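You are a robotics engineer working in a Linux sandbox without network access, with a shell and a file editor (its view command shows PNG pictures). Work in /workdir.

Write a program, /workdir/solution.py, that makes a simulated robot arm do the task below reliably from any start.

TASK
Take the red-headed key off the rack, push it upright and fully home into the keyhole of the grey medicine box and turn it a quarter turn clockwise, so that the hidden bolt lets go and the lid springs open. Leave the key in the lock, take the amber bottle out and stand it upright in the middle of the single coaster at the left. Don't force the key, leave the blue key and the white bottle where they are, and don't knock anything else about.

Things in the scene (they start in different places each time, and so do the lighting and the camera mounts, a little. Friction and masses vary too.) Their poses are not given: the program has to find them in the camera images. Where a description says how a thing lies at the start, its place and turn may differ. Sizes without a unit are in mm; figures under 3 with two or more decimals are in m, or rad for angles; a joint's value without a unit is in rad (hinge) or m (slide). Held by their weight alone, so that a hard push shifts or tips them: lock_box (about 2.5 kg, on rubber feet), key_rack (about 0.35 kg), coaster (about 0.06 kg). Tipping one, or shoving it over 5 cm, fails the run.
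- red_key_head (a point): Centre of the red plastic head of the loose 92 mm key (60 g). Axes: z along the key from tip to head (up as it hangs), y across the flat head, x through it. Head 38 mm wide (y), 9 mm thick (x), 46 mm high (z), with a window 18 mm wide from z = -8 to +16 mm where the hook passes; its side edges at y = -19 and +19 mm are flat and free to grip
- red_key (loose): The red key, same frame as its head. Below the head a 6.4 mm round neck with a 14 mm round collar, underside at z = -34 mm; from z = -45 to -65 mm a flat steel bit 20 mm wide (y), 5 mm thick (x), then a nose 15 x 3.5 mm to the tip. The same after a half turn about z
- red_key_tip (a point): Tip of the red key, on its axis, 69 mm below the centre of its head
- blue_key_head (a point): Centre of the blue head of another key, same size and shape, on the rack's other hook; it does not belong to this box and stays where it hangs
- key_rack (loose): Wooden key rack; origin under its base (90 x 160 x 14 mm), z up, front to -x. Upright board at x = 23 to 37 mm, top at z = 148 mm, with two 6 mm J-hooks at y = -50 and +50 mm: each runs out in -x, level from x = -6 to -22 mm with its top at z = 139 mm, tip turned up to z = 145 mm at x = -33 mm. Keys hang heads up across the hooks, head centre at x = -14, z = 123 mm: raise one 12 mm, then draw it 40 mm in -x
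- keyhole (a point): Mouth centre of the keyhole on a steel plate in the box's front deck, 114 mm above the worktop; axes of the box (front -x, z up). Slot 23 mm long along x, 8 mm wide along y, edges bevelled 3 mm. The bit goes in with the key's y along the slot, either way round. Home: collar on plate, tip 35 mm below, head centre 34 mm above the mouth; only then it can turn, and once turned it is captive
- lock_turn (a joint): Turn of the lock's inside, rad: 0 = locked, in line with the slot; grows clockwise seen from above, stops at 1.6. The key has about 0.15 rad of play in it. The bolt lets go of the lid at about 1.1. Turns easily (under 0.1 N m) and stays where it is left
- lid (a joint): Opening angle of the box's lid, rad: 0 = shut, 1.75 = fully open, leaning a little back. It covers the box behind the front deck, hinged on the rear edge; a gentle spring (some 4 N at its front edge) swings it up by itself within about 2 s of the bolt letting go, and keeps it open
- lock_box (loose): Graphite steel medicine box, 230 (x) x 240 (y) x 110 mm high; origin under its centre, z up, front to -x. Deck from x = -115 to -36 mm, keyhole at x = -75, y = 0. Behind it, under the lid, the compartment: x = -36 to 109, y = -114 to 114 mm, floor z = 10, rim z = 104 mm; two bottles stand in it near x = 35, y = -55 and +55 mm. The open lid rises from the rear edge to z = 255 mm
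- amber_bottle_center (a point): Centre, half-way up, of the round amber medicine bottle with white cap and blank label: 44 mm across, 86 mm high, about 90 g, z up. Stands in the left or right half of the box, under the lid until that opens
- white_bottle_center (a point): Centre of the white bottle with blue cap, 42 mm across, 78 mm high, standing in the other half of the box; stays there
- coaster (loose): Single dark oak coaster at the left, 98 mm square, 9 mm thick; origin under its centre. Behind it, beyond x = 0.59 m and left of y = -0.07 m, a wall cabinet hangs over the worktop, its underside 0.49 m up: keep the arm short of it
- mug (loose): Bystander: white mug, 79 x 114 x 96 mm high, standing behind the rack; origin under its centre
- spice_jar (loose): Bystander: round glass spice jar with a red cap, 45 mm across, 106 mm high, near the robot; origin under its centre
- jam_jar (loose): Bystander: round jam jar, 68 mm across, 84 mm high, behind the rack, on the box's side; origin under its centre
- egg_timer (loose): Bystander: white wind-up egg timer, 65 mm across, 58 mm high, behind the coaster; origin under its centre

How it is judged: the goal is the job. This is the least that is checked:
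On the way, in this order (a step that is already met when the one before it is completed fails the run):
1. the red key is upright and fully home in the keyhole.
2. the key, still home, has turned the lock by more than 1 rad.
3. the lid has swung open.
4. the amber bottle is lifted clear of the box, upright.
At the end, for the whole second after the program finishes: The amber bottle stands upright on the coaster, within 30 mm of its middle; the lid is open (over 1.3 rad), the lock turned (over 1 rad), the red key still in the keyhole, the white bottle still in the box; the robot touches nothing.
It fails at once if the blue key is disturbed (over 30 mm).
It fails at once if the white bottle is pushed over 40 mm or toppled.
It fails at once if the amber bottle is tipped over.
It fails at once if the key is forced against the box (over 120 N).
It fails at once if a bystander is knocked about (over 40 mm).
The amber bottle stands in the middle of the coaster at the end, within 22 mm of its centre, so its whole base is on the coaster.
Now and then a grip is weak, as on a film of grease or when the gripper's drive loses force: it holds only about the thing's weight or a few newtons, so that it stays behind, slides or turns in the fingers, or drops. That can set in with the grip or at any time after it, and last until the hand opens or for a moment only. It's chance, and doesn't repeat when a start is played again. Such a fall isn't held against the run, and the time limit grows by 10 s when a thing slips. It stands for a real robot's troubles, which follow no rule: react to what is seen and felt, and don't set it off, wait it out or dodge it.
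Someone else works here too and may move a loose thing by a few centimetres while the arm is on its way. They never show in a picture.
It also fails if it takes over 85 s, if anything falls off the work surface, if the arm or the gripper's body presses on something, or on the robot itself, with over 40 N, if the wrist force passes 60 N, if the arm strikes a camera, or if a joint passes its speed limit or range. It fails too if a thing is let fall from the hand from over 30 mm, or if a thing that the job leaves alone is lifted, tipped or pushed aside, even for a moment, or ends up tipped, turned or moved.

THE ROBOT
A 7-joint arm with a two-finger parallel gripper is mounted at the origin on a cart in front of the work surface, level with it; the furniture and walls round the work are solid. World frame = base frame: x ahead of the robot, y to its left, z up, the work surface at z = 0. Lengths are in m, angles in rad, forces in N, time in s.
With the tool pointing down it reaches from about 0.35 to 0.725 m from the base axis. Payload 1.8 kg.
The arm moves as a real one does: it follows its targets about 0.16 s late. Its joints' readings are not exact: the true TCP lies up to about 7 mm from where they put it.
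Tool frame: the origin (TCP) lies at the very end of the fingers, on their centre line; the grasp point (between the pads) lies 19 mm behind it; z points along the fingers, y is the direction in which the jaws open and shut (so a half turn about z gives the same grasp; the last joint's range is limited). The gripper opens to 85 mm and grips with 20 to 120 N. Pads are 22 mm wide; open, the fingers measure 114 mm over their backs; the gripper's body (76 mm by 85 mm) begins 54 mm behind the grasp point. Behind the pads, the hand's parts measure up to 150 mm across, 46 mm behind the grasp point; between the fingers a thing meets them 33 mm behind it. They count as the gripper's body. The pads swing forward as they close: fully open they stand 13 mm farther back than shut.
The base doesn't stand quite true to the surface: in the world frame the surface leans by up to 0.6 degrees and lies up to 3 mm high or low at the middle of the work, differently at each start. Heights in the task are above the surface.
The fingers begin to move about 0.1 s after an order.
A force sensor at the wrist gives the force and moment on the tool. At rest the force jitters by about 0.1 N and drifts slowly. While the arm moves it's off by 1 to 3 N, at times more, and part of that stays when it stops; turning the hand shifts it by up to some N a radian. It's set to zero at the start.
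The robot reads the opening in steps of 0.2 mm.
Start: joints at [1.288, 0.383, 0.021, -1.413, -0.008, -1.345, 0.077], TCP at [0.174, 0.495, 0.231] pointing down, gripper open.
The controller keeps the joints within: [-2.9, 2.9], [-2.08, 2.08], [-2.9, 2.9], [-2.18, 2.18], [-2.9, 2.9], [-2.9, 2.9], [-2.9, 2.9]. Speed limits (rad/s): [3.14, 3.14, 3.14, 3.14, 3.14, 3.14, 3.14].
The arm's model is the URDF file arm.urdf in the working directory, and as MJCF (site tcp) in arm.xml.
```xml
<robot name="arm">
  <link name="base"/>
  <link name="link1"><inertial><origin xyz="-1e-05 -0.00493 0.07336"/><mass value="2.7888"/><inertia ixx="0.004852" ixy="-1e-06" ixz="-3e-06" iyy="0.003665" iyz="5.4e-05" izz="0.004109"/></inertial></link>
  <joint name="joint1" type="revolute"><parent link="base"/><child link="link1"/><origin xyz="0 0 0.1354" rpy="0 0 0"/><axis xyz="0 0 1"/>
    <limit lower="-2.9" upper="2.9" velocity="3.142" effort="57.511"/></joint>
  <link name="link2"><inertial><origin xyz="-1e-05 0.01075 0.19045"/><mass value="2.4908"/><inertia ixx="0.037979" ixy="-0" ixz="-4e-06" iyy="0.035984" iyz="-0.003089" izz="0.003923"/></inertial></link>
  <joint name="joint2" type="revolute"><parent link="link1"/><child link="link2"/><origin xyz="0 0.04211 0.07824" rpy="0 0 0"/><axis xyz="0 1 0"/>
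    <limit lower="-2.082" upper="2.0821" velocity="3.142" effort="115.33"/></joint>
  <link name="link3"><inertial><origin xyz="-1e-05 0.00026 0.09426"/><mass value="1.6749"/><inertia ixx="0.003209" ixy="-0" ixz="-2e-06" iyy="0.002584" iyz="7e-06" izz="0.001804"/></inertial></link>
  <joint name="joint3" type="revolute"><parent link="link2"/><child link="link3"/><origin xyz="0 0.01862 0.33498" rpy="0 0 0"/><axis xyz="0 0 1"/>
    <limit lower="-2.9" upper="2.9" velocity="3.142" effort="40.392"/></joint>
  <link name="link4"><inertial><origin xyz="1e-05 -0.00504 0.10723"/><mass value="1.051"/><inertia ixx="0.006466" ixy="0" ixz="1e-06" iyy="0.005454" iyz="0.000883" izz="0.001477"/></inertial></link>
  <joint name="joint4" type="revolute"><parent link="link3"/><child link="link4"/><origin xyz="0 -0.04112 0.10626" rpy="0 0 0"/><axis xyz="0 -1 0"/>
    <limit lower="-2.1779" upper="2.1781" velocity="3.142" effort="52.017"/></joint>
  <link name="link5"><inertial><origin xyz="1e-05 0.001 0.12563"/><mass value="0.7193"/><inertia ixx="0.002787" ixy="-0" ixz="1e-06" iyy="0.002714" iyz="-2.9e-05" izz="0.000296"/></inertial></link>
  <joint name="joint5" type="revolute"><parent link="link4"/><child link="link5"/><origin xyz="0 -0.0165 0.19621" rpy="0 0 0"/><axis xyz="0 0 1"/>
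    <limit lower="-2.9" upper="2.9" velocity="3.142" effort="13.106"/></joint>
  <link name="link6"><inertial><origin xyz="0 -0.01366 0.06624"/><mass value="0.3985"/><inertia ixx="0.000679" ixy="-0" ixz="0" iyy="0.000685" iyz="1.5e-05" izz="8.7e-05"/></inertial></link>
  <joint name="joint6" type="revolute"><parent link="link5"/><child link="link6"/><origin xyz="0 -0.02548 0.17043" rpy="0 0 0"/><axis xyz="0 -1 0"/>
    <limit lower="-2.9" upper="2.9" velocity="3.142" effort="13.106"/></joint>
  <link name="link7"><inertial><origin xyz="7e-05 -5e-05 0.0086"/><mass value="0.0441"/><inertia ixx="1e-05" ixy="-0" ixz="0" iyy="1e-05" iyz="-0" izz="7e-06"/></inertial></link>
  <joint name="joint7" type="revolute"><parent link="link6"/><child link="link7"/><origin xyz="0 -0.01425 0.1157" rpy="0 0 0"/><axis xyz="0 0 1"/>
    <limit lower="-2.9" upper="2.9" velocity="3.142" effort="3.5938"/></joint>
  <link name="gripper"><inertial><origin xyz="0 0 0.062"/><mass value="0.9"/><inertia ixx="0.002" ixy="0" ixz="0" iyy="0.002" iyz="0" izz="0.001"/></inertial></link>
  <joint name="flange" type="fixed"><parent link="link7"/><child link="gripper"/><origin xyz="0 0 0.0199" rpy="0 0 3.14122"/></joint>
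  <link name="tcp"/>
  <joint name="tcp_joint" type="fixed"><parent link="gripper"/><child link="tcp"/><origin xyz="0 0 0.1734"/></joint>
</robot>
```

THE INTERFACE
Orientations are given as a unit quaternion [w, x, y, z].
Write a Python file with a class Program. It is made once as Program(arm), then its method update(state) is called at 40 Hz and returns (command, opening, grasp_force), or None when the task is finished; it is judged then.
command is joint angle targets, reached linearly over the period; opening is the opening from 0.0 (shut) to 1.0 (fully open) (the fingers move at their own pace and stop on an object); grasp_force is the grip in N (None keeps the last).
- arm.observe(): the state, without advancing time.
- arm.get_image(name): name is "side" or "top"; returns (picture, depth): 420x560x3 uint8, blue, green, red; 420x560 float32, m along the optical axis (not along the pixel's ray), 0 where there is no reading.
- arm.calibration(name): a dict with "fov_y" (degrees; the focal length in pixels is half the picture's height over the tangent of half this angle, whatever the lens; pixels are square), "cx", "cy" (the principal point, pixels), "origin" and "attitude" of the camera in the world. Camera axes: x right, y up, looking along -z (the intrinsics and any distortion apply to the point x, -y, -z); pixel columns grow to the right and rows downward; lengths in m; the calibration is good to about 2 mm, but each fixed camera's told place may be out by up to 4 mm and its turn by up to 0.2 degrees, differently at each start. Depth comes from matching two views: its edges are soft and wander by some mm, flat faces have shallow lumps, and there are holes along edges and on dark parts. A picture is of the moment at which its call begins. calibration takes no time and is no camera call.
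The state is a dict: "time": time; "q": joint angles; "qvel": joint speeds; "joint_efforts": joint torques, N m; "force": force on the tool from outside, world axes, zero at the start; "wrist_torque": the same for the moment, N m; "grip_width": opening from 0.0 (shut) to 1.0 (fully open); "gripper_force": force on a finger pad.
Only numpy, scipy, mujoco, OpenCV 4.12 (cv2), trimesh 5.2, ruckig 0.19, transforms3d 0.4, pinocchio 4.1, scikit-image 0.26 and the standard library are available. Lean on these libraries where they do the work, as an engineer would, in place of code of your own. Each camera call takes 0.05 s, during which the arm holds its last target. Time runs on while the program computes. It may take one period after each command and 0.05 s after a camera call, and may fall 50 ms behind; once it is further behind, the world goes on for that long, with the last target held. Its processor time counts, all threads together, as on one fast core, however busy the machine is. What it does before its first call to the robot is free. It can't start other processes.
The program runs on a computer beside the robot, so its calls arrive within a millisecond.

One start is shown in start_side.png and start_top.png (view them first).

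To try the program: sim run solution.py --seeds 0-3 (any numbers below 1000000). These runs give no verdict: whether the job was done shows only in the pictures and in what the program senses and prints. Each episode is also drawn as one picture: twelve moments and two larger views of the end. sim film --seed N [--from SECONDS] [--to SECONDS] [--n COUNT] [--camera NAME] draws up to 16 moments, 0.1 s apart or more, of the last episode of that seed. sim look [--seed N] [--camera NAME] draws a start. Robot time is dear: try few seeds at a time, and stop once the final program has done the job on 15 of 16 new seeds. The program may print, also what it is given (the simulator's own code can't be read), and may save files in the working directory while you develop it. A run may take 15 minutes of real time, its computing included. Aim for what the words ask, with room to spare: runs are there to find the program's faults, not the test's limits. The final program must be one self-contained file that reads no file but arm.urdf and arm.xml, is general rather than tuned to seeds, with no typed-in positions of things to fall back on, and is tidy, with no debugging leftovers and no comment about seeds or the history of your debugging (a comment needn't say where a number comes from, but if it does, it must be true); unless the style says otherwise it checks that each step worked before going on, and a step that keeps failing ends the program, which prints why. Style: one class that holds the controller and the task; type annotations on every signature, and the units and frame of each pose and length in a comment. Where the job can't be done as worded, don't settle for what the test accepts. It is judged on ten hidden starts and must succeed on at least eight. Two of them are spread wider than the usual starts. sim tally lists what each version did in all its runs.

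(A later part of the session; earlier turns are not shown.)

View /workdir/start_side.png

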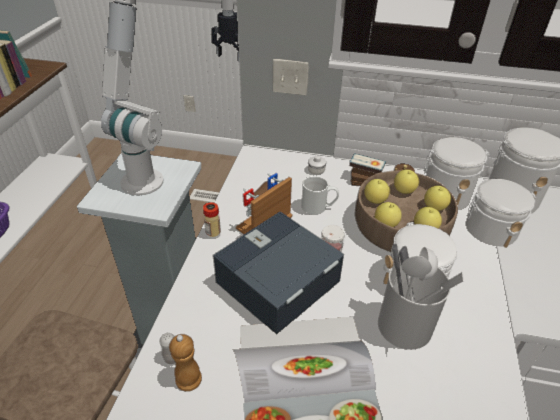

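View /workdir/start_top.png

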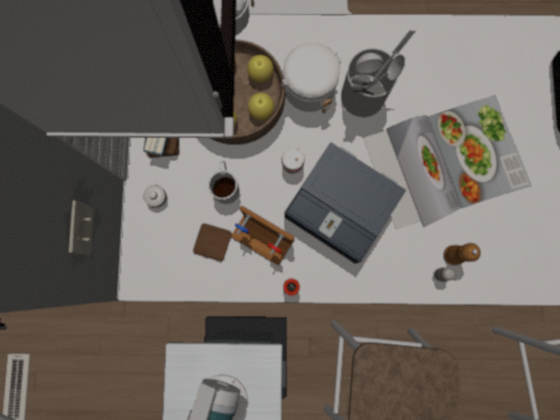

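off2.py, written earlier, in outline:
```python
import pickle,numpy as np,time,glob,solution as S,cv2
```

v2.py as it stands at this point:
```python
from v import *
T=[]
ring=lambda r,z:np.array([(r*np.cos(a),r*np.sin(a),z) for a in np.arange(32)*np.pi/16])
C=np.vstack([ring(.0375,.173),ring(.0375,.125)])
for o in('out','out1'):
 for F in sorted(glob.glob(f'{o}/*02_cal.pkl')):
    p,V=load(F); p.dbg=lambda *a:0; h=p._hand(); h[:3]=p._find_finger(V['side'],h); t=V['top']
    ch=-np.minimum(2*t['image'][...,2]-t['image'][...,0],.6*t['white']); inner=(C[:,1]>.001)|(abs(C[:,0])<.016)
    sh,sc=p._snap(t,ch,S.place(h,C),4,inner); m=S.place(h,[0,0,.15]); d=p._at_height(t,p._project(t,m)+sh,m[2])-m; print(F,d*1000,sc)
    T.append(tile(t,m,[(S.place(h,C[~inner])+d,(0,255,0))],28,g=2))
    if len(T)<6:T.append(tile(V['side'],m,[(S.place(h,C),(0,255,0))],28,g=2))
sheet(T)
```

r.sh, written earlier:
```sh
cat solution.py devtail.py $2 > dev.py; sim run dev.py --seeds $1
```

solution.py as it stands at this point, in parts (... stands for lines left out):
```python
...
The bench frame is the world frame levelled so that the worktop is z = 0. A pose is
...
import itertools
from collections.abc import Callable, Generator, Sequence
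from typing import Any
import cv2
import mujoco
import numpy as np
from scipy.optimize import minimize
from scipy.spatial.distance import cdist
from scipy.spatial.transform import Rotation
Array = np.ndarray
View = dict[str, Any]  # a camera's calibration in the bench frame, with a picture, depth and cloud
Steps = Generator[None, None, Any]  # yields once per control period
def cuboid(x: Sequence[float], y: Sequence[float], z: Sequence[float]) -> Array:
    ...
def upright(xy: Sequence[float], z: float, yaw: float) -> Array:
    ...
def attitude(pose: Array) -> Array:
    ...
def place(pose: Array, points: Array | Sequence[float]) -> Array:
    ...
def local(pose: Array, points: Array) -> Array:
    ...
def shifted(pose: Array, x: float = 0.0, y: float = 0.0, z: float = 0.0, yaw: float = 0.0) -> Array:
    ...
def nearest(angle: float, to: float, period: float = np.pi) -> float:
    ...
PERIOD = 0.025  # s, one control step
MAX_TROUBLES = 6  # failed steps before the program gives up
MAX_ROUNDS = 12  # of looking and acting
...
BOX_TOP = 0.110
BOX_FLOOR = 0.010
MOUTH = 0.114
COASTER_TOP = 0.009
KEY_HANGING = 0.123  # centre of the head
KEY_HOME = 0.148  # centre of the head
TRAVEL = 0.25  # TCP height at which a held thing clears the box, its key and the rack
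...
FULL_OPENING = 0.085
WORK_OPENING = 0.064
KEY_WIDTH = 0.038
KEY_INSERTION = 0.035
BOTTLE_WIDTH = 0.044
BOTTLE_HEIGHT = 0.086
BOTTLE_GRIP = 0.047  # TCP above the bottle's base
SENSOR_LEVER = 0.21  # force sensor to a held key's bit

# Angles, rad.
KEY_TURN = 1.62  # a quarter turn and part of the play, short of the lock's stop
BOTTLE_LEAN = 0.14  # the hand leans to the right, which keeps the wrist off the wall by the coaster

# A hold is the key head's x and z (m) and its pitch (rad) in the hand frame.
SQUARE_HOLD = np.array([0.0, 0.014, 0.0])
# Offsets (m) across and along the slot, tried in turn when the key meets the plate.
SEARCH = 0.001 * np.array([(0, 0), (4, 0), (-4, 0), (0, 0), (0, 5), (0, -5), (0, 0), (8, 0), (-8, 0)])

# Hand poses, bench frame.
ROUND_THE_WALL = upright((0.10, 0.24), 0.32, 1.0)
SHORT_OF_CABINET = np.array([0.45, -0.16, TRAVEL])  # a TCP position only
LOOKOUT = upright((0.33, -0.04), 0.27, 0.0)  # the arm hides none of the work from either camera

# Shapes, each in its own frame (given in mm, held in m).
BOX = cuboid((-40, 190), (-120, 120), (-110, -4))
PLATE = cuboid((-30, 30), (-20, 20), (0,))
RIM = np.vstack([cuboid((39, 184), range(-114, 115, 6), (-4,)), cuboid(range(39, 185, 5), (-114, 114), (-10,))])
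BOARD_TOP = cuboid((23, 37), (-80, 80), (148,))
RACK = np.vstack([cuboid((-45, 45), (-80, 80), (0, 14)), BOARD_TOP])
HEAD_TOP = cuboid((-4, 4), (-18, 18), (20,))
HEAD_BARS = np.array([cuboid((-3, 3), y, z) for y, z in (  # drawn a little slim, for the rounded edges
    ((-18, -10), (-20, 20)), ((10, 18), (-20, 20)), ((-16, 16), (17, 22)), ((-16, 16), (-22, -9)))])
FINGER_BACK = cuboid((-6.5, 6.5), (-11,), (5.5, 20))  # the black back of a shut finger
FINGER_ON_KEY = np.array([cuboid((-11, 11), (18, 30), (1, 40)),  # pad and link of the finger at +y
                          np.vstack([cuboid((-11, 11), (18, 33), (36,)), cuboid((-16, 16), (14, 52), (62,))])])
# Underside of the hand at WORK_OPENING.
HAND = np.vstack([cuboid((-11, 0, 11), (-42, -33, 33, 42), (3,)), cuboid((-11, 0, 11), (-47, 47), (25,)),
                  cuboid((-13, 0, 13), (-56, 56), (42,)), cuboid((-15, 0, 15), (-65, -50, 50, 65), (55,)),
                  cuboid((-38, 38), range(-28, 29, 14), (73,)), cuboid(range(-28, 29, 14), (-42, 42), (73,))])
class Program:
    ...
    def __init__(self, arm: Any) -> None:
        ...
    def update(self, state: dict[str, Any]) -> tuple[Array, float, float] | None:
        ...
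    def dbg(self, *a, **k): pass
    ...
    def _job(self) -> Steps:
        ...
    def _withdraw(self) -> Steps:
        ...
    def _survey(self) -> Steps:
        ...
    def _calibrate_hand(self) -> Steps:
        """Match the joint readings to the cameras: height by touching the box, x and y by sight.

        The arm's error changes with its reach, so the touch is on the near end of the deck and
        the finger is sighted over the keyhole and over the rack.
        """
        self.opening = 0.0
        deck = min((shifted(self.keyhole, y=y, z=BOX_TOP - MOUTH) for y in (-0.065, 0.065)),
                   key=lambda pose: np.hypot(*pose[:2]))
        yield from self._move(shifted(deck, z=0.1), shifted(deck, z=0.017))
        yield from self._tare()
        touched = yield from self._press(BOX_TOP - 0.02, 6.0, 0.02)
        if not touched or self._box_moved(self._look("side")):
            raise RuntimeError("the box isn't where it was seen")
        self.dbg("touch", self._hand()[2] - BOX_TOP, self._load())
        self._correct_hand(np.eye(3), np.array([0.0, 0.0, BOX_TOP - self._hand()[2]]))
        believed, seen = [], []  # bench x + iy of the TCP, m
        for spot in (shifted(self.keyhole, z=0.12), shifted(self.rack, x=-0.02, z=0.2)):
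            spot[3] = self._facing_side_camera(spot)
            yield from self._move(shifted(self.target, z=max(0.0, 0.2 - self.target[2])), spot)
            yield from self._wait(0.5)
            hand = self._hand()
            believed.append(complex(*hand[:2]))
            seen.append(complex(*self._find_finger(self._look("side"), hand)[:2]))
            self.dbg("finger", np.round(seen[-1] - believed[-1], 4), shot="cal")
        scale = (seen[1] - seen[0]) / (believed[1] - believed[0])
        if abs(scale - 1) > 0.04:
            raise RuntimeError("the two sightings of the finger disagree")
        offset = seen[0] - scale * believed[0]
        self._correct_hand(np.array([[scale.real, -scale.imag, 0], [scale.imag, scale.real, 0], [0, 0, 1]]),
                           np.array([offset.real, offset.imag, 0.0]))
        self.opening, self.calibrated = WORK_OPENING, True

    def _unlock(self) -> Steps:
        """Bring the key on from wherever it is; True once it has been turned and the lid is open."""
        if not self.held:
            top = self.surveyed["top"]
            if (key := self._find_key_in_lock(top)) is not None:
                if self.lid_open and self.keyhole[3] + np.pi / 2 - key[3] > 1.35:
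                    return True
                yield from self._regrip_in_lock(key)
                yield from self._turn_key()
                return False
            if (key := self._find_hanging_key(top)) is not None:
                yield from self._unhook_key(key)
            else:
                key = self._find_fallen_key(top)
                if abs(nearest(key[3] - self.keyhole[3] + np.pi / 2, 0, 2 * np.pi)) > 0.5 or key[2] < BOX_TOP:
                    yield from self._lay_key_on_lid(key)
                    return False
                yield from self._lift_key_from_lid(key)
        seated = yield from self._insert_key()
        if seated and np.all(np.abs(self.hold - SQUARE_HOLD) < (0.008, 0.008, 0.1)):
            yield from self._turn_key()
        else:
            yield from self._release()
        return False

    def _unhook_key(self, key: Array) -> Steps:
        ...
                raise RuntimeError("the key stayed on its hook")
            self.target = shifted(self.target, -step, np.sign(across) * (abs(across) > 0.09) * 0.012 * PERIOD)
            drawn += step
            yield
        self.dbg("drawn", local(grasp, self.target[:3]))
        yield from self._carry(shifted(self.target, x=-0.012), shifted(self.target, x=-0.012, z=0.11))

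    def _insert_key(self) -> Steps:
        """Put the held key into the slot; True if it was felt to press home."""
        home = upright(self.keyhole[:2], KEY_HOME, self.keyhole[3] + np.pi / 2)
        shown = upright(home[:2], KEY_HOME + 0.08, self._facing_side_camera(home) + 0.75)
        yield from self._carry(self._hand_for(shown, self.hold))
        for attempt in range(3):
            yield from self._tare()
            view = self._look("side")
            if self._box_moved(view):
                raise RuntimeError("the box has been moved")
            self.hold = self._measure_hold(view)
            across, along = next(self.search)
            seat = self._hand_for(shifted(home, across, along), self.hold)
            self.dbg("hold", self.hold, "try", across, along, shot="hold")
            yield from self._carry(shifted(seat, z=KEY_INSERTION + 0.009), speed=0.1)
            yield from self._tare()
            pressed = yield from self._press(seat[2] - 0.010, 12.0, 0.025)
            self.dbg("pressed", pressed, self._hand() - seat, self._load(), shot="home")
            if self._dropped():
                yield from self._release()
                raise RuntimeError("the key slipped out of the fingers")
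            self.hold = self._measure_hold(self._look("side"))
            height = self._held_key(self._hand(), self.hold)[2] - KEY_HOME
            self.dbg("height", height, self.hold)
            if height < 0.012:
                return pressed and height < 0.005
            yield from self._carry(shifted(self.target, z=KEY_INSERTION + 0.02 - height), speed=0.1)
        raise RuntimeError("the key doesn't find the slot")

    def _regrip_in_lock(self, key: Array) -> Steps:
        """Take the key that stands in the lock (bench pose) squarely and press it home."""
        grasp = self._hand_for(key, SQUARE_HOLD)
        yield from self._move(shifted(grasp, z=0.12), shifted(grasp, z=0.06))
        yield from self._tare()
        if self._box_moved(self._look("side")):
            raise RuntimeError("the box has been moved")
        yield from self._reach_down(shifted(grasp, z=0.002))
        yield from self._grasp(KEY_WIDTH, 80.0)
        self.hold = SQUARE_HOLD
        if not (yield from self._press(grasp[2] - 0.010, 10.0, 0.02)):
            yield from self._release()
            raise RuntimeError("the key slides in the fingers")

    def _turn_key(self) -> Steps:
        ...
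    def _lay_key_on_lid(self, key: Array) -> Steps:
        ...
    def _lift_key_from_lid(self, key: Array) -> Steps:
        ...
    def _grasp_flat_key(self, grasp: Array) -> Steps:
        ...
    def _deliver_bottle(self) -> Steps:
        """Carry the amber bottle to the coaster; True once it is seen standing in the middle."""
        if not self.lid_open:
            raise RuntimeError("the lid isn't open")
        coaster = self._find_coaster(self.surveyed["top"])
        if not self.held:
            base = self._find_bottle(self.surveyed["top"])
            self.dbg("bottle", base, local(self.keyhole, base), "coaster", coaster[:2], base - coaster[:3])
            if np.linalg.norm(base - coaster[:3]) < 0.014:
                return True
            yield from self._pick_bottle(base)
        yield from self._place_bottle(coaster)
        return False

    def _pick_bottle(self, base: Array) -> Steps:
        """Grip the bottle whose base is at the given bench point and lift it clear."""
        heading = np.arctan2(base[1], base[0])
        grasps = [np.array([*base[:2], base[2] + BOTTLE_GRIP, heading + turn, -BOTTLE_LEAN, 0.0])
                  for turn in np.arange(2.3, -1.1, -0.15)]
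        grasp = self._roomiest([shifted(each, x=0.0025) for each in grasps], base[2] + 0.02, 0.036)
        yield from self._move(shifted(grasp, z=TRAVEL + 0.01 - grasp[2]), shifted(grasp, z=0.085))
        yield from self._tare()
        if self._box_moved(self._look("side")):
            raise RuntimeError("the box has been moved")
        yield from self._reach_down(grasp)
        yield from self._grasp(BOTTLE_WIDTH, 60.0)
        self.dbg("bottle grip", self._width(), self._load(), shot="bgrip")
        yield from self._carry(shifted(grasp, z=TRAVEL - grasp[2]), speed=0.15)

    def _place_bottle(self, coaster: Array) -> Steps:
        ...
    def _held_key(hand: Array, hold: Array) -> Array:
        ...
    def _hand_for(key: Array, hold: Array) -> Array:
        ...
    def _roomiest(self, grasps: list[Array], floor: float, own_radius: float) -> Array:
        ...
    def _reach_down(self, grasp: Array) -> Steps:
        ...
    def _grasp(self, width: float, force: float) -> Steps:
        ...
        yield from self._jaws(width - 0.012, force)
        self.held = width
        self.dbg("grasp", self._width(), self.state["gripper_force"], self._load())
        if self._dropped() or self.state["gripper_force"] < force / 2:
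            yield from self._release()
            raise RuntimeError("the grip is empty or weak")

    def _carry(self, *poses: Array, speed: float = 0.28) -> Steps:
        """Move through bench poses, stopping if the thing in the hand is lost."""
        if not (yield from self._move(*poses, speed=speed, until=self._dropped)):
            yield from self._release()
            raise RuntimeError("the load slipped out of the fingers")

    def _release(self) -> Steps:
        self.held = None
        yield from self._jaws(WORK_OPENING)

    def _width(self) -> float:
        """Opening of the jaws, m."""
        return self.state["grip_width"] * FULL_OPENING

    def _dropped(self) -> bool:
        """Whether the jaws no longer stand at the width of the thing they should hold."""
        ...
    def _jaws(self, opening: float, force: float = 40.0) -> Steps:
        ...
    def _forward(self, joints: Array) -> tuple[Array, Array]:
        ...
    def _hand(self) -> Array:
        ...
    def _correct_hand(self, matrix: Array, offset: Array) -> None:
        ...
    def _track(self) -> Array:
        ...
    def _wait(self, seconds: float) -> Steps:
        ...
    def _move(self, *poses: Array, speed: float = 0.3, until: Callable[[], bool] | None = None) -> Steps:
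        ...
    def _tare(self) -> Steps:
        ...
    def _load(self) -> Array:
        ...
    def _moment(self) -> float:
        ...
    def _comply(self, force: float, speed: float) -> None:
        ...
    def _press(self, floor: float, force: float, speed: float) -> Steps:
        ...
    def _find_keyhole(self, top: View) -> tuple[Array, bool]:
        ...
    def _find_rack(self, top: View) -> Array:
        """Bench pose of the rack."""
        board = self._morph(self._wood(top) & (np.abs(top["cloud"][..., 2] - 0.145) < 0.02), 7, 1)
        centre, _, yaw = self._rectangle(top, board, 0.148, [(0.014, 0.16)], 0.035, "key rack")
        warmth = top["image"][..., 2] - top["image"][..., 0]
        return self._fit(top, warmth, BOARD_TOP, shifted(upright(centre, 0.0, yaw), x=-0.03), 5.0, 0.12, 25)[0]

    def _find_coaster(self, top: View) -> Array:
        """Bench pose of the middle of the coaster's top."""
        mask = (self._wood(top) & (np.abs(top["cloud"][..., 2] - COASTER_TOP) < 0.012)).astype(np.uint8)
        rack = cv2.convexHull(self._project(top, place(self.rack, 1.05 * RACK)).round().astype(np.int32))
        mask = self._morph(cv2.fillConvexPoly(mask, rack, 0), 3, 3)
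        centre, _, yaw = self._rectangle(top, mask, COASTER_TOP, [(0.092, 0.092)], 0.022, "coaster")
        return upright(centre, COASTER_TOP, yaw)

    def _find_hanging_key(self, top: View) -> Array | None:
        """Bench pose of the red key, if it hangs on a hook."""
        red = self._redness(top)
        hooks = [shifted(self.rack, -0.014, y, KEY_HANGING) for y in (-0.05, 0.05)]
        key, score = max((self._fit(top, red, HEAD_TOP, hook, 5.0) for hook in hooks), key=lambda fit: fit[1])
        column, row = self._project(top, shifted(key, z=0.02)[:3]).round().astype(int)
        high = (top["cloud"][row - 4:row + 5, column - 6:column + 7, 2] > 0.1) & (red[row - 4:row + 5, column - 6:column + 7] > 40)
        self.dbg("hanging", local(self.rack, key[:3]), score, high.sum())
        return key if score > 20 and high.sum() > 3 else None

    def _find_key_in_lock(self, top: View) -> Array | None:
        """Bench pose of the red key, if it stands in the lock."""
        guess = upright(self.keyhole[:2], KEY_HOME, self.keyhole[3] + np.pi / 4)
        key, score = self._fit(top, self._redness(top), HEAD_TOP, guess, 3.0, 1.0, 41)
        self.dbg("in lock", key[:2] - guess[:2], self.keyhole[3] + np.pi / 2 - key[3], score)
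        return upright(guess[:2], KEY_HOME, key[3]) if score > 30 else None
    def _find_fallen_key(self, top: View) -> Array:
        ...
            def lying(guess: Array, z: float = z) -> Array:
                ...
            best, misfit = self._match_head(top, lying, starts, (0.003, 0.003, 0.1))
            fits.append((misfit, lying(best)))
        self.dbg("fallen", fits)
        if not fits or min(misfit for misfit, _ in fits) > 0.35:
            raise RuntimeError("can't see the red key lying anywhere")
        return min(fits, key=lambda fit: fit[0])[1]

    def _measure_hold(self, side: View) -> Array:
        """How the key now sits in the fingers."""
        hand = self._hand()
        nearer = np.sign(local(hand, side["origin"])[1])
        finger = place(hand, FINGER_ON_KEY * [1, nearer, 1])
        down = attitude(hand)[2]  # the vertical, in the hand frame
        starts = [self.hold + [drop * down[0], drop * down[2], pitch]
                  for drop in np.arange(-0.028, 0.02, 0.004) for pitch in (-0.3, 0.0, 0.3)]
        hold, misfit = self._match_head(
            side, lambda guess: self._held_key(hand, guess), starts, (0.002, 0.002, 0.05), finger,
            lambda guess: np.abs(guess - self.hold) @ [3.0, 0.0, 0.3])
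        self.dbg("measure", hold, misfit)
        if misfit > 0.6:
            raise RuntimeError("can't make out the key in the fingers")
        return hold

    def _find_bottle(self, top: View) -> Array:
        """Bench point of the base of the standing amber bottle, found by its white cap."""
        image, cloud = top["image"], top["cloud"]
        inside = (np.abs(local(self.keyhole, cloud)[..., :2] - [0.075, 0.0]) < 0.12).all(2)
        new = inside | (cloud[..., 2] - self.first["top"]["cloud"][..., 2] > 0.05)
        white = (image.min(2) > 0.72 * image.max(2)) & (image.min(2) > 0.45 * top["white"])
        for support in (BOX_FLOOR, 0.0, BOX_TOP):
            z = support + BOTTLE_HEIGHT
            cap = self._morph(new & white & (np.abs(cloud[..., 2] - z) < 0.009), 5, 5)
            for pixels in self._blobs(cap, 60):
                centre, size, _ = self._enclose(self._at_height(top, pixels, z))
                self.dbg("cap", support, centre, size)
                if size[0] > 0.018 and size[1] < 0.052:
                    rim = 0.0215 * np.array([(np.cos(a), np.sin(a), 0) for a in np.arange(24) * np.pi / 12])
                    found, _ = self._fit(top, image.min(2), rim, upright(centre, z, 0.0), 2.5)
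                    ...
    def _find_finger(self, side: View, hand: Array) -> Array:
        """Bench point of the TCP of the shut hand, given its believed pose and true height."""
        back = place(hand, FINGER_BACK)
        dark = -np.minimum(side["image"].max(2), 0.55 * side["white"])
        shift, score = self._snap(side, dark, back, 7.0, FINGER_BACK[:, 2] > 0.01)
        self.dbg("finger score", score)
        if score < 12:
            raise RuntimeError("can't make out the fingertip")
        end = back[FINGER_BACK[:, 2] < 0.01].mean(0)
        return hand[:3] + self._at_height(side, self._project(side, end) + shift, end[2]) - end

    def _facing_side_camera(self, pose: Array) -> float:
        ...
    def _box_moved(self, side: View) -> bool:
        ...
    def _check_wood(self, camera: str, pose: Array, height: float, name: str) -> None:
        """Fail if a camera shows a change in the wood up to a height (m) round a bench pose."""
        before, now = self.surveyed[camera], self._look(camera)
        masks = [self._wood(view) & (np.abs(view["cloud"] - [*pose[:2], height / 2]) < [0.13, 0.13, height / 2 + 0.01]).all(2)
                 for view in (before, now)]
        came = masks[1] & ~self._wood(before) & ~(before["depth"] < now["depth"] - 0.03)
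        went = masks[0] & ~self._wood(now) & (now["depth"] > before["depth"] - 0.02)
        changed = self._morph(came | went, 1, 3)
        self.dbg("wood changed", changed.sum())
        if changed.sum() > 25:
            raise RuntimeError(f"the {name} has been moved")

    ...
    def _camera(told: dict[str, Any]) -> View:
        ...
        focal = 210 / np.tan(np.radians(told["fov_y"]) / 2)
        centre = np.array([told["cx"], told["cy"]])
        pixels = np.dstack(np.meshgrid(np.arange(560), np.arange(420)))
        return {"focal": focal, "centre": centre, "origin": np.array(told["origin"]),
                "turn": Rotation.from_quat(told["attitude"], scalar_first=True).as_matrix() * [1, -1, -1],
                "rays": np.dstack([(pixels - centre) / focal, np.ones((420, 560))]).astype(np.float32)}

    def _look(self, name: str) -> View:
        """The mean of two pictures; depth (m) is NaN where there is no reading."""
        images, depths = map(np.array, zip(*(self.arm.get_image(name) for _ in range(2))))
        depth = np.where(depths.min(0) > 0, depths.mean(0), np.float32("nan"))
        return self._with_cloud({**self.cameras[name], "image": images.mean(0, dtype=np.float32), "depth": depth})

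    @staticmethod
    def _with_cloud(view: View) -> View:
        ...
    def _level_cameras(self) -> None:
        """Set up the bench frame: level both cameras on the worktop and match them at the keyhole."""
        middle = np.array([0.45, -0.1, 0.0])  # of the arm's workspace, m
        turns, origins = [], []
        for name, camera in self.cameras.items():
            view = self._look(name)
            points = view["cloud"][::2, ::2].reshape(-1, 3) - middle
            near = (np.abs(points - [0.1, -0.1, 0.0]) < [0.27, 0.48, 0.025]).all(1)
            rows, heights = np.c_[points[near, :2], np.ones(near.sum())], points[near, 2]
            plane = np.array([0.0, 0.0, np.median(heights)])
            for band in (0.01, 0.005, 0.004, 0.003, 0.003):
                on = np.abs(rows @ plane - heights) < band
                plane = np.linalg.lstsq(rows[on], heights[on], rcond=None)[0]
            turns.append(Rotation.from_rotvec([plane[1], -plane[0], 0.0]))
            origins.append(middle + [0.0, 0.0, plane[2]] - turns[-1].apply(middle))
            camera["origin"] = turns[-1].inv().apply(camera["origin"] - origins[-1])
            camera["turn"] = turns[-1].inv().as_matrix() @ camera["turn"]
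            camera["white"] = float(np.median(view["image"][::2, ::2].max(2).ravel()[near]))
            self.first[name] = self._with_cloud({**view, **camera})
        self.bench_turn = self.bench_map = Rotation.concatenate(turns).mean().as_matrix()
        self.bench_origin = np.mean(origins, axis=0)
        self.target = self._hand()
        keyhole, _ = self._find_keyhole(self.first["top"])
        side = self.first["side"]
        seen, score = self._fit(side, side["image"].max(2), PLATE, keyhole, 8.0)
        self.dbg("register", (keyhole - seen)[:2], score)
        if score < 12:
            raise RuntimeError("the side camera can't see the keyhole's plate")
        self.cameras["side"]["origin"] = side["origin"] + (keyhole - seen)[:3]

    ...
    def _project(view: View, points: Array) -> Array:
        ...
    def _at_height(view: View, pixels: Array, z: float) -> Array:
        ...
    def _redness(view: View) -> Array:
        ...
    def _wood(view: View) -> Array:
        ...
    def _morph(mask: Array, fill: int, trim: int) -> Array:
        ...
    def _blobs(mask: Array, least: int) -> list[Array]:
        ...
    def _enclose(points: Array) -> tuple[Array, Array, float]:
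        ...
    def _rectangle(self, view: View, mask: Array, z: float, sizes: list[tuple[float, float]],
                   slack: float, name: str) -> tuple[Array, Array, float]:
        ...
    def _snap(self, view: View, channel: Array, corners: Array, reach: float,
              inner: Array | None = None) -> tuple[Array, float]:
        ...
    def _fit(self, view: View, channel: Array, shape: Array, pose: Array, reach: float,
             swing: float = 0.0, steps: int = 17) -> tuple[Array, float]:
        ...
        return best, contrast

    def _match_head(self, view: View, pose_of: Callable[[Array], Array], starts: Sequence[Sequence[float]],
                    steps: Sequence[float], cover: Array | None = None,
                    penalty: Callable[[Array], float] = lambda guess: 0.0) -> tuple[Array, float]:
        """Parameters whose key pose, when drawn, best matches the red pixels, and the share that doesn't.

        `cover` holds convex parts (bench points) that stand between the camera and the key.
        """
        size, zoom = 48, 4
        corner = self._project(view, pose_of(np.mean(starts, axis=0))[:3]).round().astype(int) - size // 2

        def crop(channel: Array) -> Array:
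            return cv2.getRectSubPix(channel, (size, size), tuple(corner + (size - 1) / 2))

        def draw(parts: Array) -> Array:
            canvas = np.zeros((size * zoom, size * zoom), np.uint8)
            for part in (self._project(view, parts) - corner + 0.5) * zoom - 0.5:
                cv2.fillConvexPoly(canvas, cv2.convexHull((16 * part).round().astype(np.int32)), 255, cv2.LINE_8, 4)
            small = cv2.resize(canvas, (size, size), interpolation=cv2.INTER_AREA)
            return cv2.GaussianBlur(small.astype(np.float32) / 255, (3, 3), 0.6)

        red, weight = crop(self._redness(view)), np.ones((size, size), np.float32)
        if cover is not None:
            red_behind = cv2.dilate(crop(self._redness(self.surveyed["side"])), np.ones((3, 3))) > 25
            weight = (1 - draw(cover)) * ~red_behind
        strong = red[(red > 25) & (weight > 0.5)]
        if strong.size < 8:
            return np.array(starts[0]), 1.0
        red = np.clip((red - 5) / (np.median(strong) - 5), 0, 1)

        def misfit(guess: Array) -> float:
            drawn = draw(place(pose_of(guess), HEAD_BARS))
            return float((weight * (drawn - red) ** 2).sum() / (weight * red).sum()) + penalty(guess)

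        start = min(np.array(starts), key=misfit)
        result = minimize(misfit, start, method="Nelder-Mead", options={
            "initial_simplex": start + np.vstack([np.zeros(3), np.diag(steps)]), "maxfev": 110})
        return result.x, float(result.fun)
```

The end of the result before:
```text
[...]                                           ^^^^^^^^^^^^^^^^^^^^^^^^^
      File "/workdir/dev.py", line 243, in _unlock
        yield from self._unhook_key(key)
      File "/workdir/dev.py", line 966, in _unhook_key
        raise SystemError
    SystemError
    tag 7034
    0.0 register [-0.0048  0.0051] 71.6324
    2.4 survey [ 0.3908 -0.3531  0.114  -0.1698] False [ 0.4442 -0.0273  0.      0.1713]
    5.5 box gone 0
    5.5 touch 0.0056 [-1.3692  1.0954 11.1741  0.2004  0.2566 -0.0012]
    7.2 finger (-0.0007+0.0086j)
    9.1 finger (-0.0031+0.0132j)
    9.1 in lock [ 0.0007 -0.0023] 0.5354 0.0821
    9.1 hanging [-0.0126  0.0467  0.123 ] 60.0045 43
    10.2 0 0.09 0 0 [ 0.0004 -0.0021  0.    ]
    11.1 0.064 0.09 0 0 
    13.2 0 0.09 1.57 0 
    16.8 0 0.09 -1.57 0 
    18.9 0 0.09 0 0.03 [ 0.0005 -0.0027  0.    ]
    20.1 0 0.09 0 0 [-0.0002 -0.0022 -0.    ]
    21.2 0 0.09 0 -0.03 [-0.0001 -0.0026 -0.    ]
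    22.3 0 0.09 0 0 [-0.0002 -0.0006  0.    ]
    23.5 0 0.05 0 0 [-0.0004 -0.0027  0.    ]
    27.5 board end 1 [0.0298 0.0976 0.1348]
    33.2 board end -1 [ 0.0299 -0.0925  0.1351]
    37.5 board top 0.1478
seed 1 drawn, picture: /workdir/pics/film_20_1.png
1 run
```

```bash
cd /workdir; cat > ed.py <<'E'
import re
s=open('solution.py').read()
def rep(a,b):
    global s
    assert s.count(a)==1,(s.count(a),a); s=s.replace(a,b)
def func(name,new):
    global s
    m=re.search(r'    def %s\(.*?(?=\n    (?:def |@static|# ---)|\Z)'%name,s,re.S); assert m,name
    s=s[:m.start()]+new.strip('\n')+'\n'+s[m.end():] if new else s[:m.start()]+s[m.end()+1:]
def save(): open('solution.py','w').write(s)
E
python3 - <<'E'
from ed import *
rep('''            near = (np.abs(points - [0.1, -0.1, 0.0]) < [0.27, 0.48, 0.025]).all(1)
''','''            near = (np.abs(points - [0.1, -0.1, 0.0]) < [0.27, 0.48, 0.025]).all(1)
            near &= (points[:, 0] < 0.0) | (points[:, 1] > -0.2)  # paper lies on the far right
''')
rep('LOOKOUT = upright((0.33, -0.04)','LOOKOUT = upright((0.32, -0.07)')
rep('''np.array([0.0, 0.0, BOX_TOP - self._hand()[2]]))''','''np.array([0.0, 0.0, BOX_TOP - self._hand()[2] - ARM_FLEX]))''')
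rep('SENSOR_LEVER =','ARM_FLEX = 0.0005  # how far the joint readings run on after a light touch\nSENSOR_LEVER =')
rep('''            yield from self._wait(0.5)
            hand = self._hand()
            believed.append(complex(*hand[:2]))
            seen.append(complex(*self._find_finger(self._look("side"), hand)[:2]))
''','''            error = yield from self._sight_finger()
            believed.append(complex(*spot[:2]))
            seen.append(complex(*(spot[:2] + error)))
''')
rep('''    def _unlock(self)''','''    def _sight_finger(self) -> Steps:
        """Bench x and y (m) of the seen TCP less the believed one, averaged over a slow rise across pixel rows."""
        yield from self._wait(0.3)
        errors = []
        for step in range(24):
            self.target[2] += 0.02 * PERIOD
            yield
            if step > 4 and step % 3 == 2:
                hand = self._hand()
                errors.append(self._find_finger(self._look("side", 1), hand)[:2] - hand[:2])
        self.dbg("sightings", (1000 * np.array(errors).T).round(1).tolist())
        return np.mean(errors, axis=0)

    def _unlock(self)''')
rep('''    def _look(self, name: str) -> View:
        """The mean of two pictures;''','''    def _look(self, name: str, pictures: int = 2) -> View:
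        """The mean of some pictures;''')
rep('get_image(name) for _ in range(2)','get_image(name) for _ in range(pictures)')
rep('''        self.dbg("finger score", score)
''','')
rep('''        return key if score > 20 and high.sum() > 3 else None''','''        if score < 20 or high.sum() < 4:
            return None
        off_hook = min((local(hook, key[:3])[1] for hook in hooks), key=abs)
        return shifted(key, y=-off_hook / 2)  # a key hangs centred, so its hook is a second measurement''')
func('_insert_key','''
    def _insert_key(self) -> Steps:
        """Put the held key into the slot; True if it was felt to press home."""
        home = upright(self.keyhole[:2], KEY_HOME, self.keyhole[3] + np.pi / 2)
        shown = upright(home[:2], KEY_HOME + 0.08, self._facing_side_camera(home) + 0.75)
        for _ in range(3):
            yield from self._carry(self._hand_for(shown, self.hold))
            yield from self._wait(0.35)
            self.hold = self._measure_hold(self._look("side"))
            self.dbg("hold", self.hold, shot="hold")
            yield from self._carry(self._hand_for(shifted(home, z=KEY_INSERTION + 0.012), self.hold), speed=0.12)
            yield from self._tare()
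            side = self._look("side")
            self._check_box(side)
            error, search = self._measure_aim(side), next(self.search)
            seat = self._hand_for(shifted(home, *search) - error, self.hold)
            self.dbg("aim", error, "try", search, shot="aim")
            yield from self._carry(shifted(seat, z=KEY_INSERTION + 0.008))
            pressed = yield from self._press(seat[2] - 0.010, 12.0, 0.025)
            self.dbg("pressed", pressed, local(shifted(home, *search), self._held_key(self._hand(), self.hold)[:3] + error[:3]), self._load(), shot="home")
            self._check_load()
            self.hold = self._measure_hold(self._look("side"))
            height = self._held_key(self._hand(), self.hold)[2] - KEY_HOME
            if height < 0.012:
                return pressed and height < 0.005
            yield from self._carry(shifted(self.target, z=KEY_INSERTION + 0.02 - height), speed=0.1)
        raise RuntimeError("the key doesn't find the slot")
''')
rep('SEARCH = 0.001 * np.array([(0, 0), (4, 0), (-4, 0), (0, 0), (0, 5), (0, -5), (0, 0), (8, 0), (-8, 0)])','SEARCH = 0.001 * np.array([(0, 0), (4, 0), (-4, 0), (0, 4), (0, -4), (0, 0), (8, 0), (-8, 0)])')
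func('_carry','''
    def _carry(self, *poses: Array, speed: float = 0.28) -> Steps:
        """Move through bench poses, stopping if the thing in the hand is lost."""
        yield from self._move(*poses, speed=speed, until=self._dropped)
        self._check_load()

    def _check_load(self) -> None:
        if self._dropped():
            self.held, self.opening = None, WORK_OPENING
            raise RuntimeError("the load slipped out of the fingers")
''')
func('_measure_hold','''
    def _measure_hold(self, side: View) -> Array:
        """How the key now sits in the fingers; changes within the camera's error are ignored."""
        hand = self._hand()
        up = attitude(hand)[2]  # in the hand frame
        starts = [self.hold + [rise * up[0], rise * up[2], pitch]
                  for rise in np.arange(-0.028, 0.02, 0.004) for pitch in (-0.6, -0.3, 0.0, 0.3, 0.6)]
        hold, misfit = self._match_head(side, lambda guess: self._held_key(hand, guess), starts, (0.002, 0.002, 0.05),
                                        hand, lambda guess: np.abs(guess - self.hold) @ [3.0, 0.0, 0.3])
        self.dbg("measure", hold, misfit)
        if misfit > 0.6:
            raise RuntimeError("can't make out the key in the fingers")
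        return hold if np.any(np.abs(hold - self.hold) > (0.005, 0.005, 0.08)) else self.hold

    def _measure_aim(self, side: View) -> Array:
        """The held key's seen bench pose less its believed one, in x, y and roll."""
        hand = self._hand()
        key = self._held_key(hand, self.hold)
        spread = np.eye(6)[[0, 1, 5]]
        error, misfit = self._match_head(side, lambda guess: key + guess @ spread, [(0.0, 0.0, 0.0)],
                                         (0.002, 0.002, 0.03), hand, lambda guess: 0.2 * abs(guess[2]))
        self.dbg("aim misfit", misfit)
        if misfit > 0.4 or np.hypot(*error[:2]) > 0.012:
            raise RuntimeError("the key has shifted in the fingers")
        return error @ spread
''')
rep('cover: Array | None = None,','hand: Array | None = None,')
rep('`cover` holds convex parts (bench points) that stand between the camera and the key.','If the bench pose of a hand that holds the key is given, its nearer finger hides part of it.')
rep('''        if cover is not None:
''','''        if hand is not None:
            finger = place(hand, FINGER_ON_KEY * [1, np.sign(local(hand, view["origin"])[1]), 1])
''')
rep('draw(cover)','draw(finger)')
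func('_box_moved','''
    def _check_box(self, side: View) -> None:
        """Fail if the side camera now sees past parts of the box; the arm can only hide them."""
        before = self.surveyed["side"]
        body = (np.abs(local(self.keyhole, before["cloud"]) - [0.075, 0.0, -0.03]) < [0.125, 0.13, 0.04]).all(2)
        gone = self._morph(body & (side["depth"] > before["depth"] + 0.02), 1, 3)
        if gone.sum(): self.dbg("box gone", gone.sum())
        if gone.sum() > 30:
            raise RuntimeError("the box has been moved")
''')
import ed
ed.s=ed.s.replace('''        if self._box_moved(self._look("side")):
            raise RuntimeError("the box has been moved")
''','''        self._check_box(self._look("side"))
''')
rep('''        if not touched or self._box_moved(self._look("side")):
            raise RuntimeError("the box isn't where it was seen")
''','''        self._check_box(self._look("side"))
        if not touched:
            raise RuntimeError("the fingertips didn't meet the box")
''')
rep('''        self.dbg("wood changed"''','''        if changed.sum(): self.dbg("wood changed"''')
func('_find_coaster','''
    def _find_coaster(self, top: View) -> Array:
        """Bench pose of the middle of the coaster's top, which may be partly hidden."""
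        wood = self._wood(top).astype(np.uint8)
        rack = cv2.convexHull(self._project(top, place(self.rack, 1.05 * RACK)).round().astype(np.int32))
        cv2.fillConvexPoly(wood, rack, 0)
        low = self._morph(wood & (np.abs(top["cloud"][..., 2] - COASTER_TOP) < 0.012), 3, 3)
        brown = cv2.GaussianBlur(cv2.dilate(wood, np.ones((2, 2)), anchor=(0, 0)).astype(np.float32), (3, 3), 0)
        fits = []
        for pixels in self._blobs(low, 300):
            centre, size, _ = self._enclose(self._at_height(top, pixels, COASTER_TOP))
            if size[0] > 0.04 and size[1] < 0.14:
                fits.append(self._fit(top, brown, COASTER, upright(centre, COASTER_TOP, 0.0), 8.0, 0.75))
        self.dbg("coaster", fits)
        coaster, score = max(fits, key=lambda fit: fit[1], default=(None, 0.0))
        if score < 0.15:
            raise RuntimeError("can't see the coaster")
        return coaster
''')
rep('''cv2.GaussianBlur(cv2.dilate(wood, np.ones((2, 2)), anchor=(0, 0)).astype(np.float32), (3, 3), 0)''','''cv2.GaussianBlur(wood.astype(np.float32), (3, 3), 0)''')
rep('HEAD_TOP = cuboid','COASTER = cuboid((-47, 47), (-47, 47), (0,))\nHEAD_TOP = cuboid')
save()
E
cat > v2.py <<'E'
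from off2 import *
for f in sorted(glob.glob('out2/*look.pkl')):
    p,V=load(f); t=time.process_time(); print(f); p._find_coaster(V['top']); print(round(time.process_time()-t,2))
E
python3 v2.py | paste - - - | cut -c1-170; rm -r out; mkdir out; sh r.sh 1,4,5,6 | grep -v "survey\|in lock\|cap\|drawn, pic\|coaster \[("
```

```text
out2/0753_00_look.pkl	    coaster [(array([ 0.7155, -0.6909,  0.009 , -0.0938,  0.    ,  0.    ]), 0.13448567688465118), (array([ 0.6024, -0.7132,  0.009 ,  0.4688,  0.  
out2/0753_06_look.pkl	    coaster [(array([ 0.7155, -0.6909,  0.009 , -0.0938,  0.    ,  0.    ]), 0.13385005295276642), (array([ 0.6025, -0.713 ,  0.009 ,  0.4688,  0.  
out2/0753_10_look.pkl	    coaster [(array([ 0.7154, -0.6907,  0.009 , -0.0938,  0.    ,  0.    ]), 0.13203489780426025), (array([ 0.6023, -0.7131,  0.009 ,  0.4688,  0.  
out2/1130_00_look.pkl	    coaster [(array([ 0.7175, -0.6862,  0.009 ,  0.    ,  0.    ,  0.    ]), 0.13229063153266907), (array([ 0.566 , -0.6821,  0.009 , -0.75  ,  0.  
out2/1130_06_look.pkl	    coaster [(array([ 0.7175, -0.6862,  0.009 ,  0.    ,  0.    ,  0.    ]), 0.12980873882770538), (array([ 0.5977, -0.7118,  0.009 ,  0.4688,  0.  
out2/1130_10_look.pkl	    coaster [(array([ 0.7175, -0.6858,  0.009 ,  0.    ,  0.    ,  0.    ]), 0.13227790594100952), (array([ 0.5977, -0.7125,  0.009 ,  0.4688,  0.  
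seed 1: ran (43.98 s, 0.35 s of it while the program computed)
  peaks (forces smoothed over 0.04 s; joint_speed as a share of its limit): {'wrist_N': 15.37, 'joint_speed': 0.71}
  printed:
    tag 7034
    0.0 register [-0.0045  0.0048] 71.5382
    5.5 touch 0.0058 [-1.0608  1.0536 11.6033  0.2095  0.2504 -0.0044]
    7.8 sightings [[-0.5, -0.5, -1.1, -0.2, -0.7, -0.6, -0.7], [9.4, 9.3, 9.9, 9.4, 9.3, 9.7, 9.3]]
    7.8 finger (-0.0006+0.0095j)
    10.4 sightings [[-3.2, -3.1, -3.6, -3.1, -2.5, -3.0, -2.9], [12.6, 12.1, 11.6, 13.2, 11.8, 12.7, 12.2]]
    10.4 finger (-0.003+0.0123j)
    10.4 hanging [-0.0132  0.0471  0.123 ] 59.9778 47
    13.6 grasp 0.0365 79.2432 [ 0.0306  0.1058  3.5616  0.0067 -0.0149  0.0109]
    14.2 raised [ 0.0268  0.2816 -0.1173  0.0037  0.003  -0.0058]
    15.6 drawn [-0.0354  0.      0.013 ]
    18.2 measure [ 0.0013  0.012  -0.0283] 0.0447
    18.2 hold [0.    0.014 0.   ]
    19.4 aim misfit 0.0425
    19.4 aim [ 0.0008 -0.0007  0.      0.      0.     -0.0029] try [0. 0.]
    22.1 pressed True [-0.0018 -0.0002  0.0012] [-1.5191  1.343  15.0311  0.3014  0.3259  0.0049]
    22.1 measure [ 0.0001  0.014  -0.0062] 0.0453
    25.1 turned False [-4.6533  0.7107  4.5153  0.1431  0.1283  0.0395] 0.0365
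    27.4 bottle [ 0.5054 -0.3159  0.01  ] [ 0.1069  0.056  -0.104 ] coaster [0.464  0.1591] [ 0.0415 -0.475   0.001 ]
    27.4 room [4. 4. 3. 2. 1. 3. 3. 6. 9. 6. 3. 3. 2. 2. 2. 1. 1. 4. 5. 4. 2. 0. 2.] 8
    32.1 grasp 0.0407 61.1153 [-0.1398  0.0154  5.3238  0.0884 -0.102  -0.0137]
    32.1 bottle grip 0.0407 [-0.1398  0.0154  5.3238  0.0884 -0.102  -0.0137]
    37.1 above
    39.4 placed True [ 0.0014  0.0006 -0.0011 -0.0067 -0.0019 -0.0028] [-2.038  -0.4926 13.2451  0.2312  0.5614  0.0698]
    42.2 bottle [0.4637 0.1545 0.01  ] [-0.0148  0.5127 -0.104 ] coaster [0.4639 0.1592] [-0.0002 -0.0046  0.001 ]
    Done at 42.2 s: the box is open and the bottle is on the coaster
seed 4: ran (44.47 s, 0.32 s of it while the program computed)
  peaks (forces smoothed over 0.04 s; joint_speed as a share of its limit): {'wrist_N': 19.97, 'joint_speed': 0.71}
  printed:
    tag 1130
    0.0 register [-0.0022  0.0015] 65.6675
    5.5 touch 0.0081 [-1.1314  0.845  10.9494  0.1872  0.2263 -0.0063]
    8.0 sightings [[-2.8, -2.8, -3.2, -2.9, -3.0, -2.9, -2.7], [5.3, 5.3, 6.0, 5.7, 5.2, 5.7, 4.9]]
    8.0 finger (-0.0029+0.0055j)
    10.4 sightings [[-6.7, -6.1, -5.9, -5.3, -6.0, -6.2, -6.3], [9.7, 9.8, 8.8, 5.7, 7.7, 8.7, 7.7]]
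    10.4 finger (-0.0061+0.0083j)
    10.4 hanging [-0.0133 -0.0496  0.123 ] 63.9837 47
    13.7 grasp 0.0365 79.289 [-0.278   0.1017  3.3303  0.0212  0.0005  0.0038]
    14.3 raised [-0.4194  0.1346 -0.4926  0.0086 -0.009  -0.0149]
    15.7 drawn [-0.0353  0.      0.013 ]
    18.0 measure [-0.0016  0.0114 -0.0049] 0.0335
    18.0 hold [0.    0.014 0.   ]
    19.1 aim misfit 0.0381
    19.1 aim [-0.0006 -0.0035  0.      0.      0.      0.    ] try [0. 0.]
    22.1 pressed True [-0.0014 -0.0002  0.0012] [-3.8697  2.1624 19.35    0.4638  0.889   0.0027]
    22.1 measure [-0.0021  0.013   0.    ] 0.0485
    25.1 turned False [ 0.8322  2.3382 10.1801  0.0289 -0.0178  0.0348] 0.0365
    27.3 bottle [ 0.6171 -0.2523  0.01  ] [ 0.1088  0.0561 -0.104 ] coaster [0.401  0.1894] [ 0.2161 -0.4417  0.001 ]
    27.3 room [ 8. 10. 10.  7.  6.  4.  5.  4.  2.  3.  5.  8.  9.  5.  3.  2.  1.  2.  1.  0.  2.  4.  5.] 2
    32.4 grasp 0.0408 60.6797 [ 0.7731  0.023   4.584   0.1212 -0.0293 -0.0102]
    32.4 bottle grip 0.0408 [ 0.7731  0.023   4.584   0.1212 -0.0293 -0.0102]
    37.5 above
    39.9 placed True [ 0.001   0.0005 -0.0025 -0.0008 -0.0023 -0.0024] [-2.0516 -1.2851 14.929   0.1986  0.7178  0.078 ]
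    42.7 bottle [0.4061 0.1841 0.01  ] [-0.3036  0.3107 -0.104 ] coaster [0.4011 0.1892] [ 0.0051 -0.0051  0.001 ]
    Done at 42.7 s: the box is open and the bottle is on the coaster
seed 5: ran (44.04 s, 0.19 s of it while the program computed)
  peaks (forces smoothed over 0.04 s; joint_speed as a share of its limit): {'wrist_N': 18.63, 'joint_speed': 0.71}
  printed:
    tag 9714
    0.0 register [0.001  0.0006] 85.0033
    5.5 touch 0.0028 [-0.9532  1.7572 12.5541  0.3739  0.2543 -0.0141]
    8.1 sightings [[0.3, 0.1, 0.3, 0.2, 0.4, 0.2, 0.2], [4.5, 5.3, 5.7, 4.9, 5.3, 4.9, 5.7]]
    8.1 finger (0.0002+0.0052j)
    10.5 sightings [[-2.1, -2.5, -2.3, -3.3, -2.2, -2.8, -3.3], [5.6, 5.0, 3.9, 5.9, 3.4, 4.9, 7.0]]
    10.5 finger (-0.0026+0.0051j)
    10.5 hanging [-0.0132  0.0501  0.123 ] 64.077 35
    13.7 grasp 0.0365 79.5114 [ 0.2855  0.6408  2.9271  0.0421  0.0064 -0.0128]
    14.3 raised [ 0.5427  0.2771 -0.7351 -0.0132 -0.016  -0.0094]
    15.7 drawn [-0.0354 -0.      0.013 ]
    18.2 measure [-0.0027  0.0128 -0.0002] 0.0875
    18.2 hold [0.    0.014 0.   ]
    19.3 aim misfit 0.0662
    19.3 aim [ 0.0002 -0.0024  0.      0.      0.     -0.    ] try [0. 0.]
    21.9 pressed True [-0.0003 -0.0001  0.0006] [-1.8473  2.1752 18.038   0.5317  0.4219 -0.0038]
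    21.9 measure [-0.002   0.0145 -0.0014] 0.0567
    24.8 turned False [ 1.9655 -1.3549  9.1843 -0.0662 -0.1318 -0.0401] 0.0365
    27.0 bottle [ 0.4656 -0.3531  0.01  ] [ 0.1078 -0.0529 -0.104 ] coaster [0.4212 0.1888] [ 0.0444 -0.5419  0.001 ]
    27.0 room [ 9.  6.  4.  4.  4.  1.  2.  3.  5.  5.  5.  4.  3.  4.  5.  5.  5.  6.  9. 10.  6.  4.  1.] 0
    32.0 grasp 0.0407 60.5908 [ 1.6272 -0.2243  7.5129  0.2011 -0.1256 -0.0187]
    32.0 bottle grip 0.0407 [ 1.6272 -0.2243  7.5129  0.2011 -0.1256 -0.0187]
    37.1 above
    39.5 placed True [ 0.0012  0.0007 -0.0011  0.0001 -0.0021 -0.0033] [-1.4976 -0.9451 13.0322  0.2037  0.5223  0.0522]
    42.3 bottle [0.4246 0.1867 0.01  ] [-0.1752  0.4084 -0.104 ] coaster [0.4296 0.1894] [-0.0051 -0.0027  0.001 ]
    Done at 42.3 s: the box is open and the bottle is on the coaster
seed 6: ran (44.68 s, 0.28 s of it while the program computed)
  peaks (forces smoothed over 0.04 s; joint_speed as a share of its limit): {'wrist_N': 16.24, 'joint_speed': 0.71}
  printed:
    tag 5259
    0.0 register [-0.003  -0.0043] 81.1298
    5.8 touch 0.0019 [-0.9533  0.5949  9.7047  0.1184  0.1922 -0.011 ]
    8.2 sightings [[2.8, 2.3, 2.1, 2.4, 2.4, 2.1, 2.4], [2.9, 2.1, 3.1, 2.5, 2.5, 2.8, 2.8]]
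    8.2 finger (0.0024+0.0027j)
    10.8 sightings [[-0.2, 0.1, 0.3, 0.3, 0.2, 0.1, 0.2], [5.1, 5.1, 4.1, 5.7, 4.6, 3.6, 4.7]]
    10.8 finger (0.0002+0.0047j)
    10.8 hanging [-0.0137 -0.05    0.123 ] 47.4002 31
    14.1 grasp 0.0365 79.5444 [-0.1623 -0.1427  2.3232 -0.0123 -0.005   0.0067]
    14.7 raised [ 0.5091 -0.0663 -0.3052  0.0054 -0.0068 -0.0041]
    16.1 drawn [-0.0354  0.      0.013 ]
    18.4 measure [ 0.      0.0125 -0.0001] 0.03
    18.4 hold [0.    0.014 0.   ]
    19.5 aim misfit 0.04
    19.5 aim [ 0.0004 -0.0002  0.      0.      0.     -0.0044] try [0. 0.]
    22.1 pressed True [-0.0003 -0.      0.0008] [-1.8754  1.4441 15.2546  0.3553  0.3719 -0.0045]
    22.1 measure [ 0.0001  0.0136 -0.0063] 0.0372
    25.1 turned False [ 0.8941 -2.9003  6.3089 -0.0555  0.0204  0.179 ] 0.0365
    27.5 bottle [ 0.4877 -0.4632  0.01  ] [ 0.1013 -0.0553 -0.104 ] coaster [0.4574 0.1652] [ 0.0303 -0.6284  0.001 ]
    27.5 room [4. 2. 2. 4. 2. 2. 3. 3. 3. 4. 2. 1. 1. 3. 2. 2. 4. 7. 4. 3. 4. 2. 2.] 17
    32.6 grasp 0.0405 61.0186 [ 0.0764 -0.0322  3.8675 -0.042  -0.1077 -0.0177]
    32.6 bottle grip 0.0405 [ 0.0764 -0.0322  3.8675 -0.042  -0.1077 -0.0177]
    37.8 above
    37.8 wood changed 12
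    40.1 placed True [ 0.0014  0.0006 -0.0004 -0.0111 -0.0019 -0.0021] [-1.7407 -0.9925 13.5485  0.1938  0.5495  0.0472]
    43.0 bottle [0.457  0.1601 0.01  ] [-0.1872  0.498  -0.104 ] coaster [0.4571 0.1652] [-0.0001 -0.0051  0.001 ]
    Done at 43.0 s: the box is open and the bottle is on the coaster
4 run
Traceback (most recent call last):
  File "/workdir/v2.py", line 3, in <module>
    p,V=load(f); t=time.process_time(); print(f); p._find_coaster(V['top']); print(round(time.process_time()-t,2))
                                                  ~~~~~~~~~~~~~~~^^^^^^^^^^
  File "/workdir/solution.py", line 658, in _find_coaster
    raise RuntimeError("can't see the coaster")
RuntimeError: can't see the coaster
```

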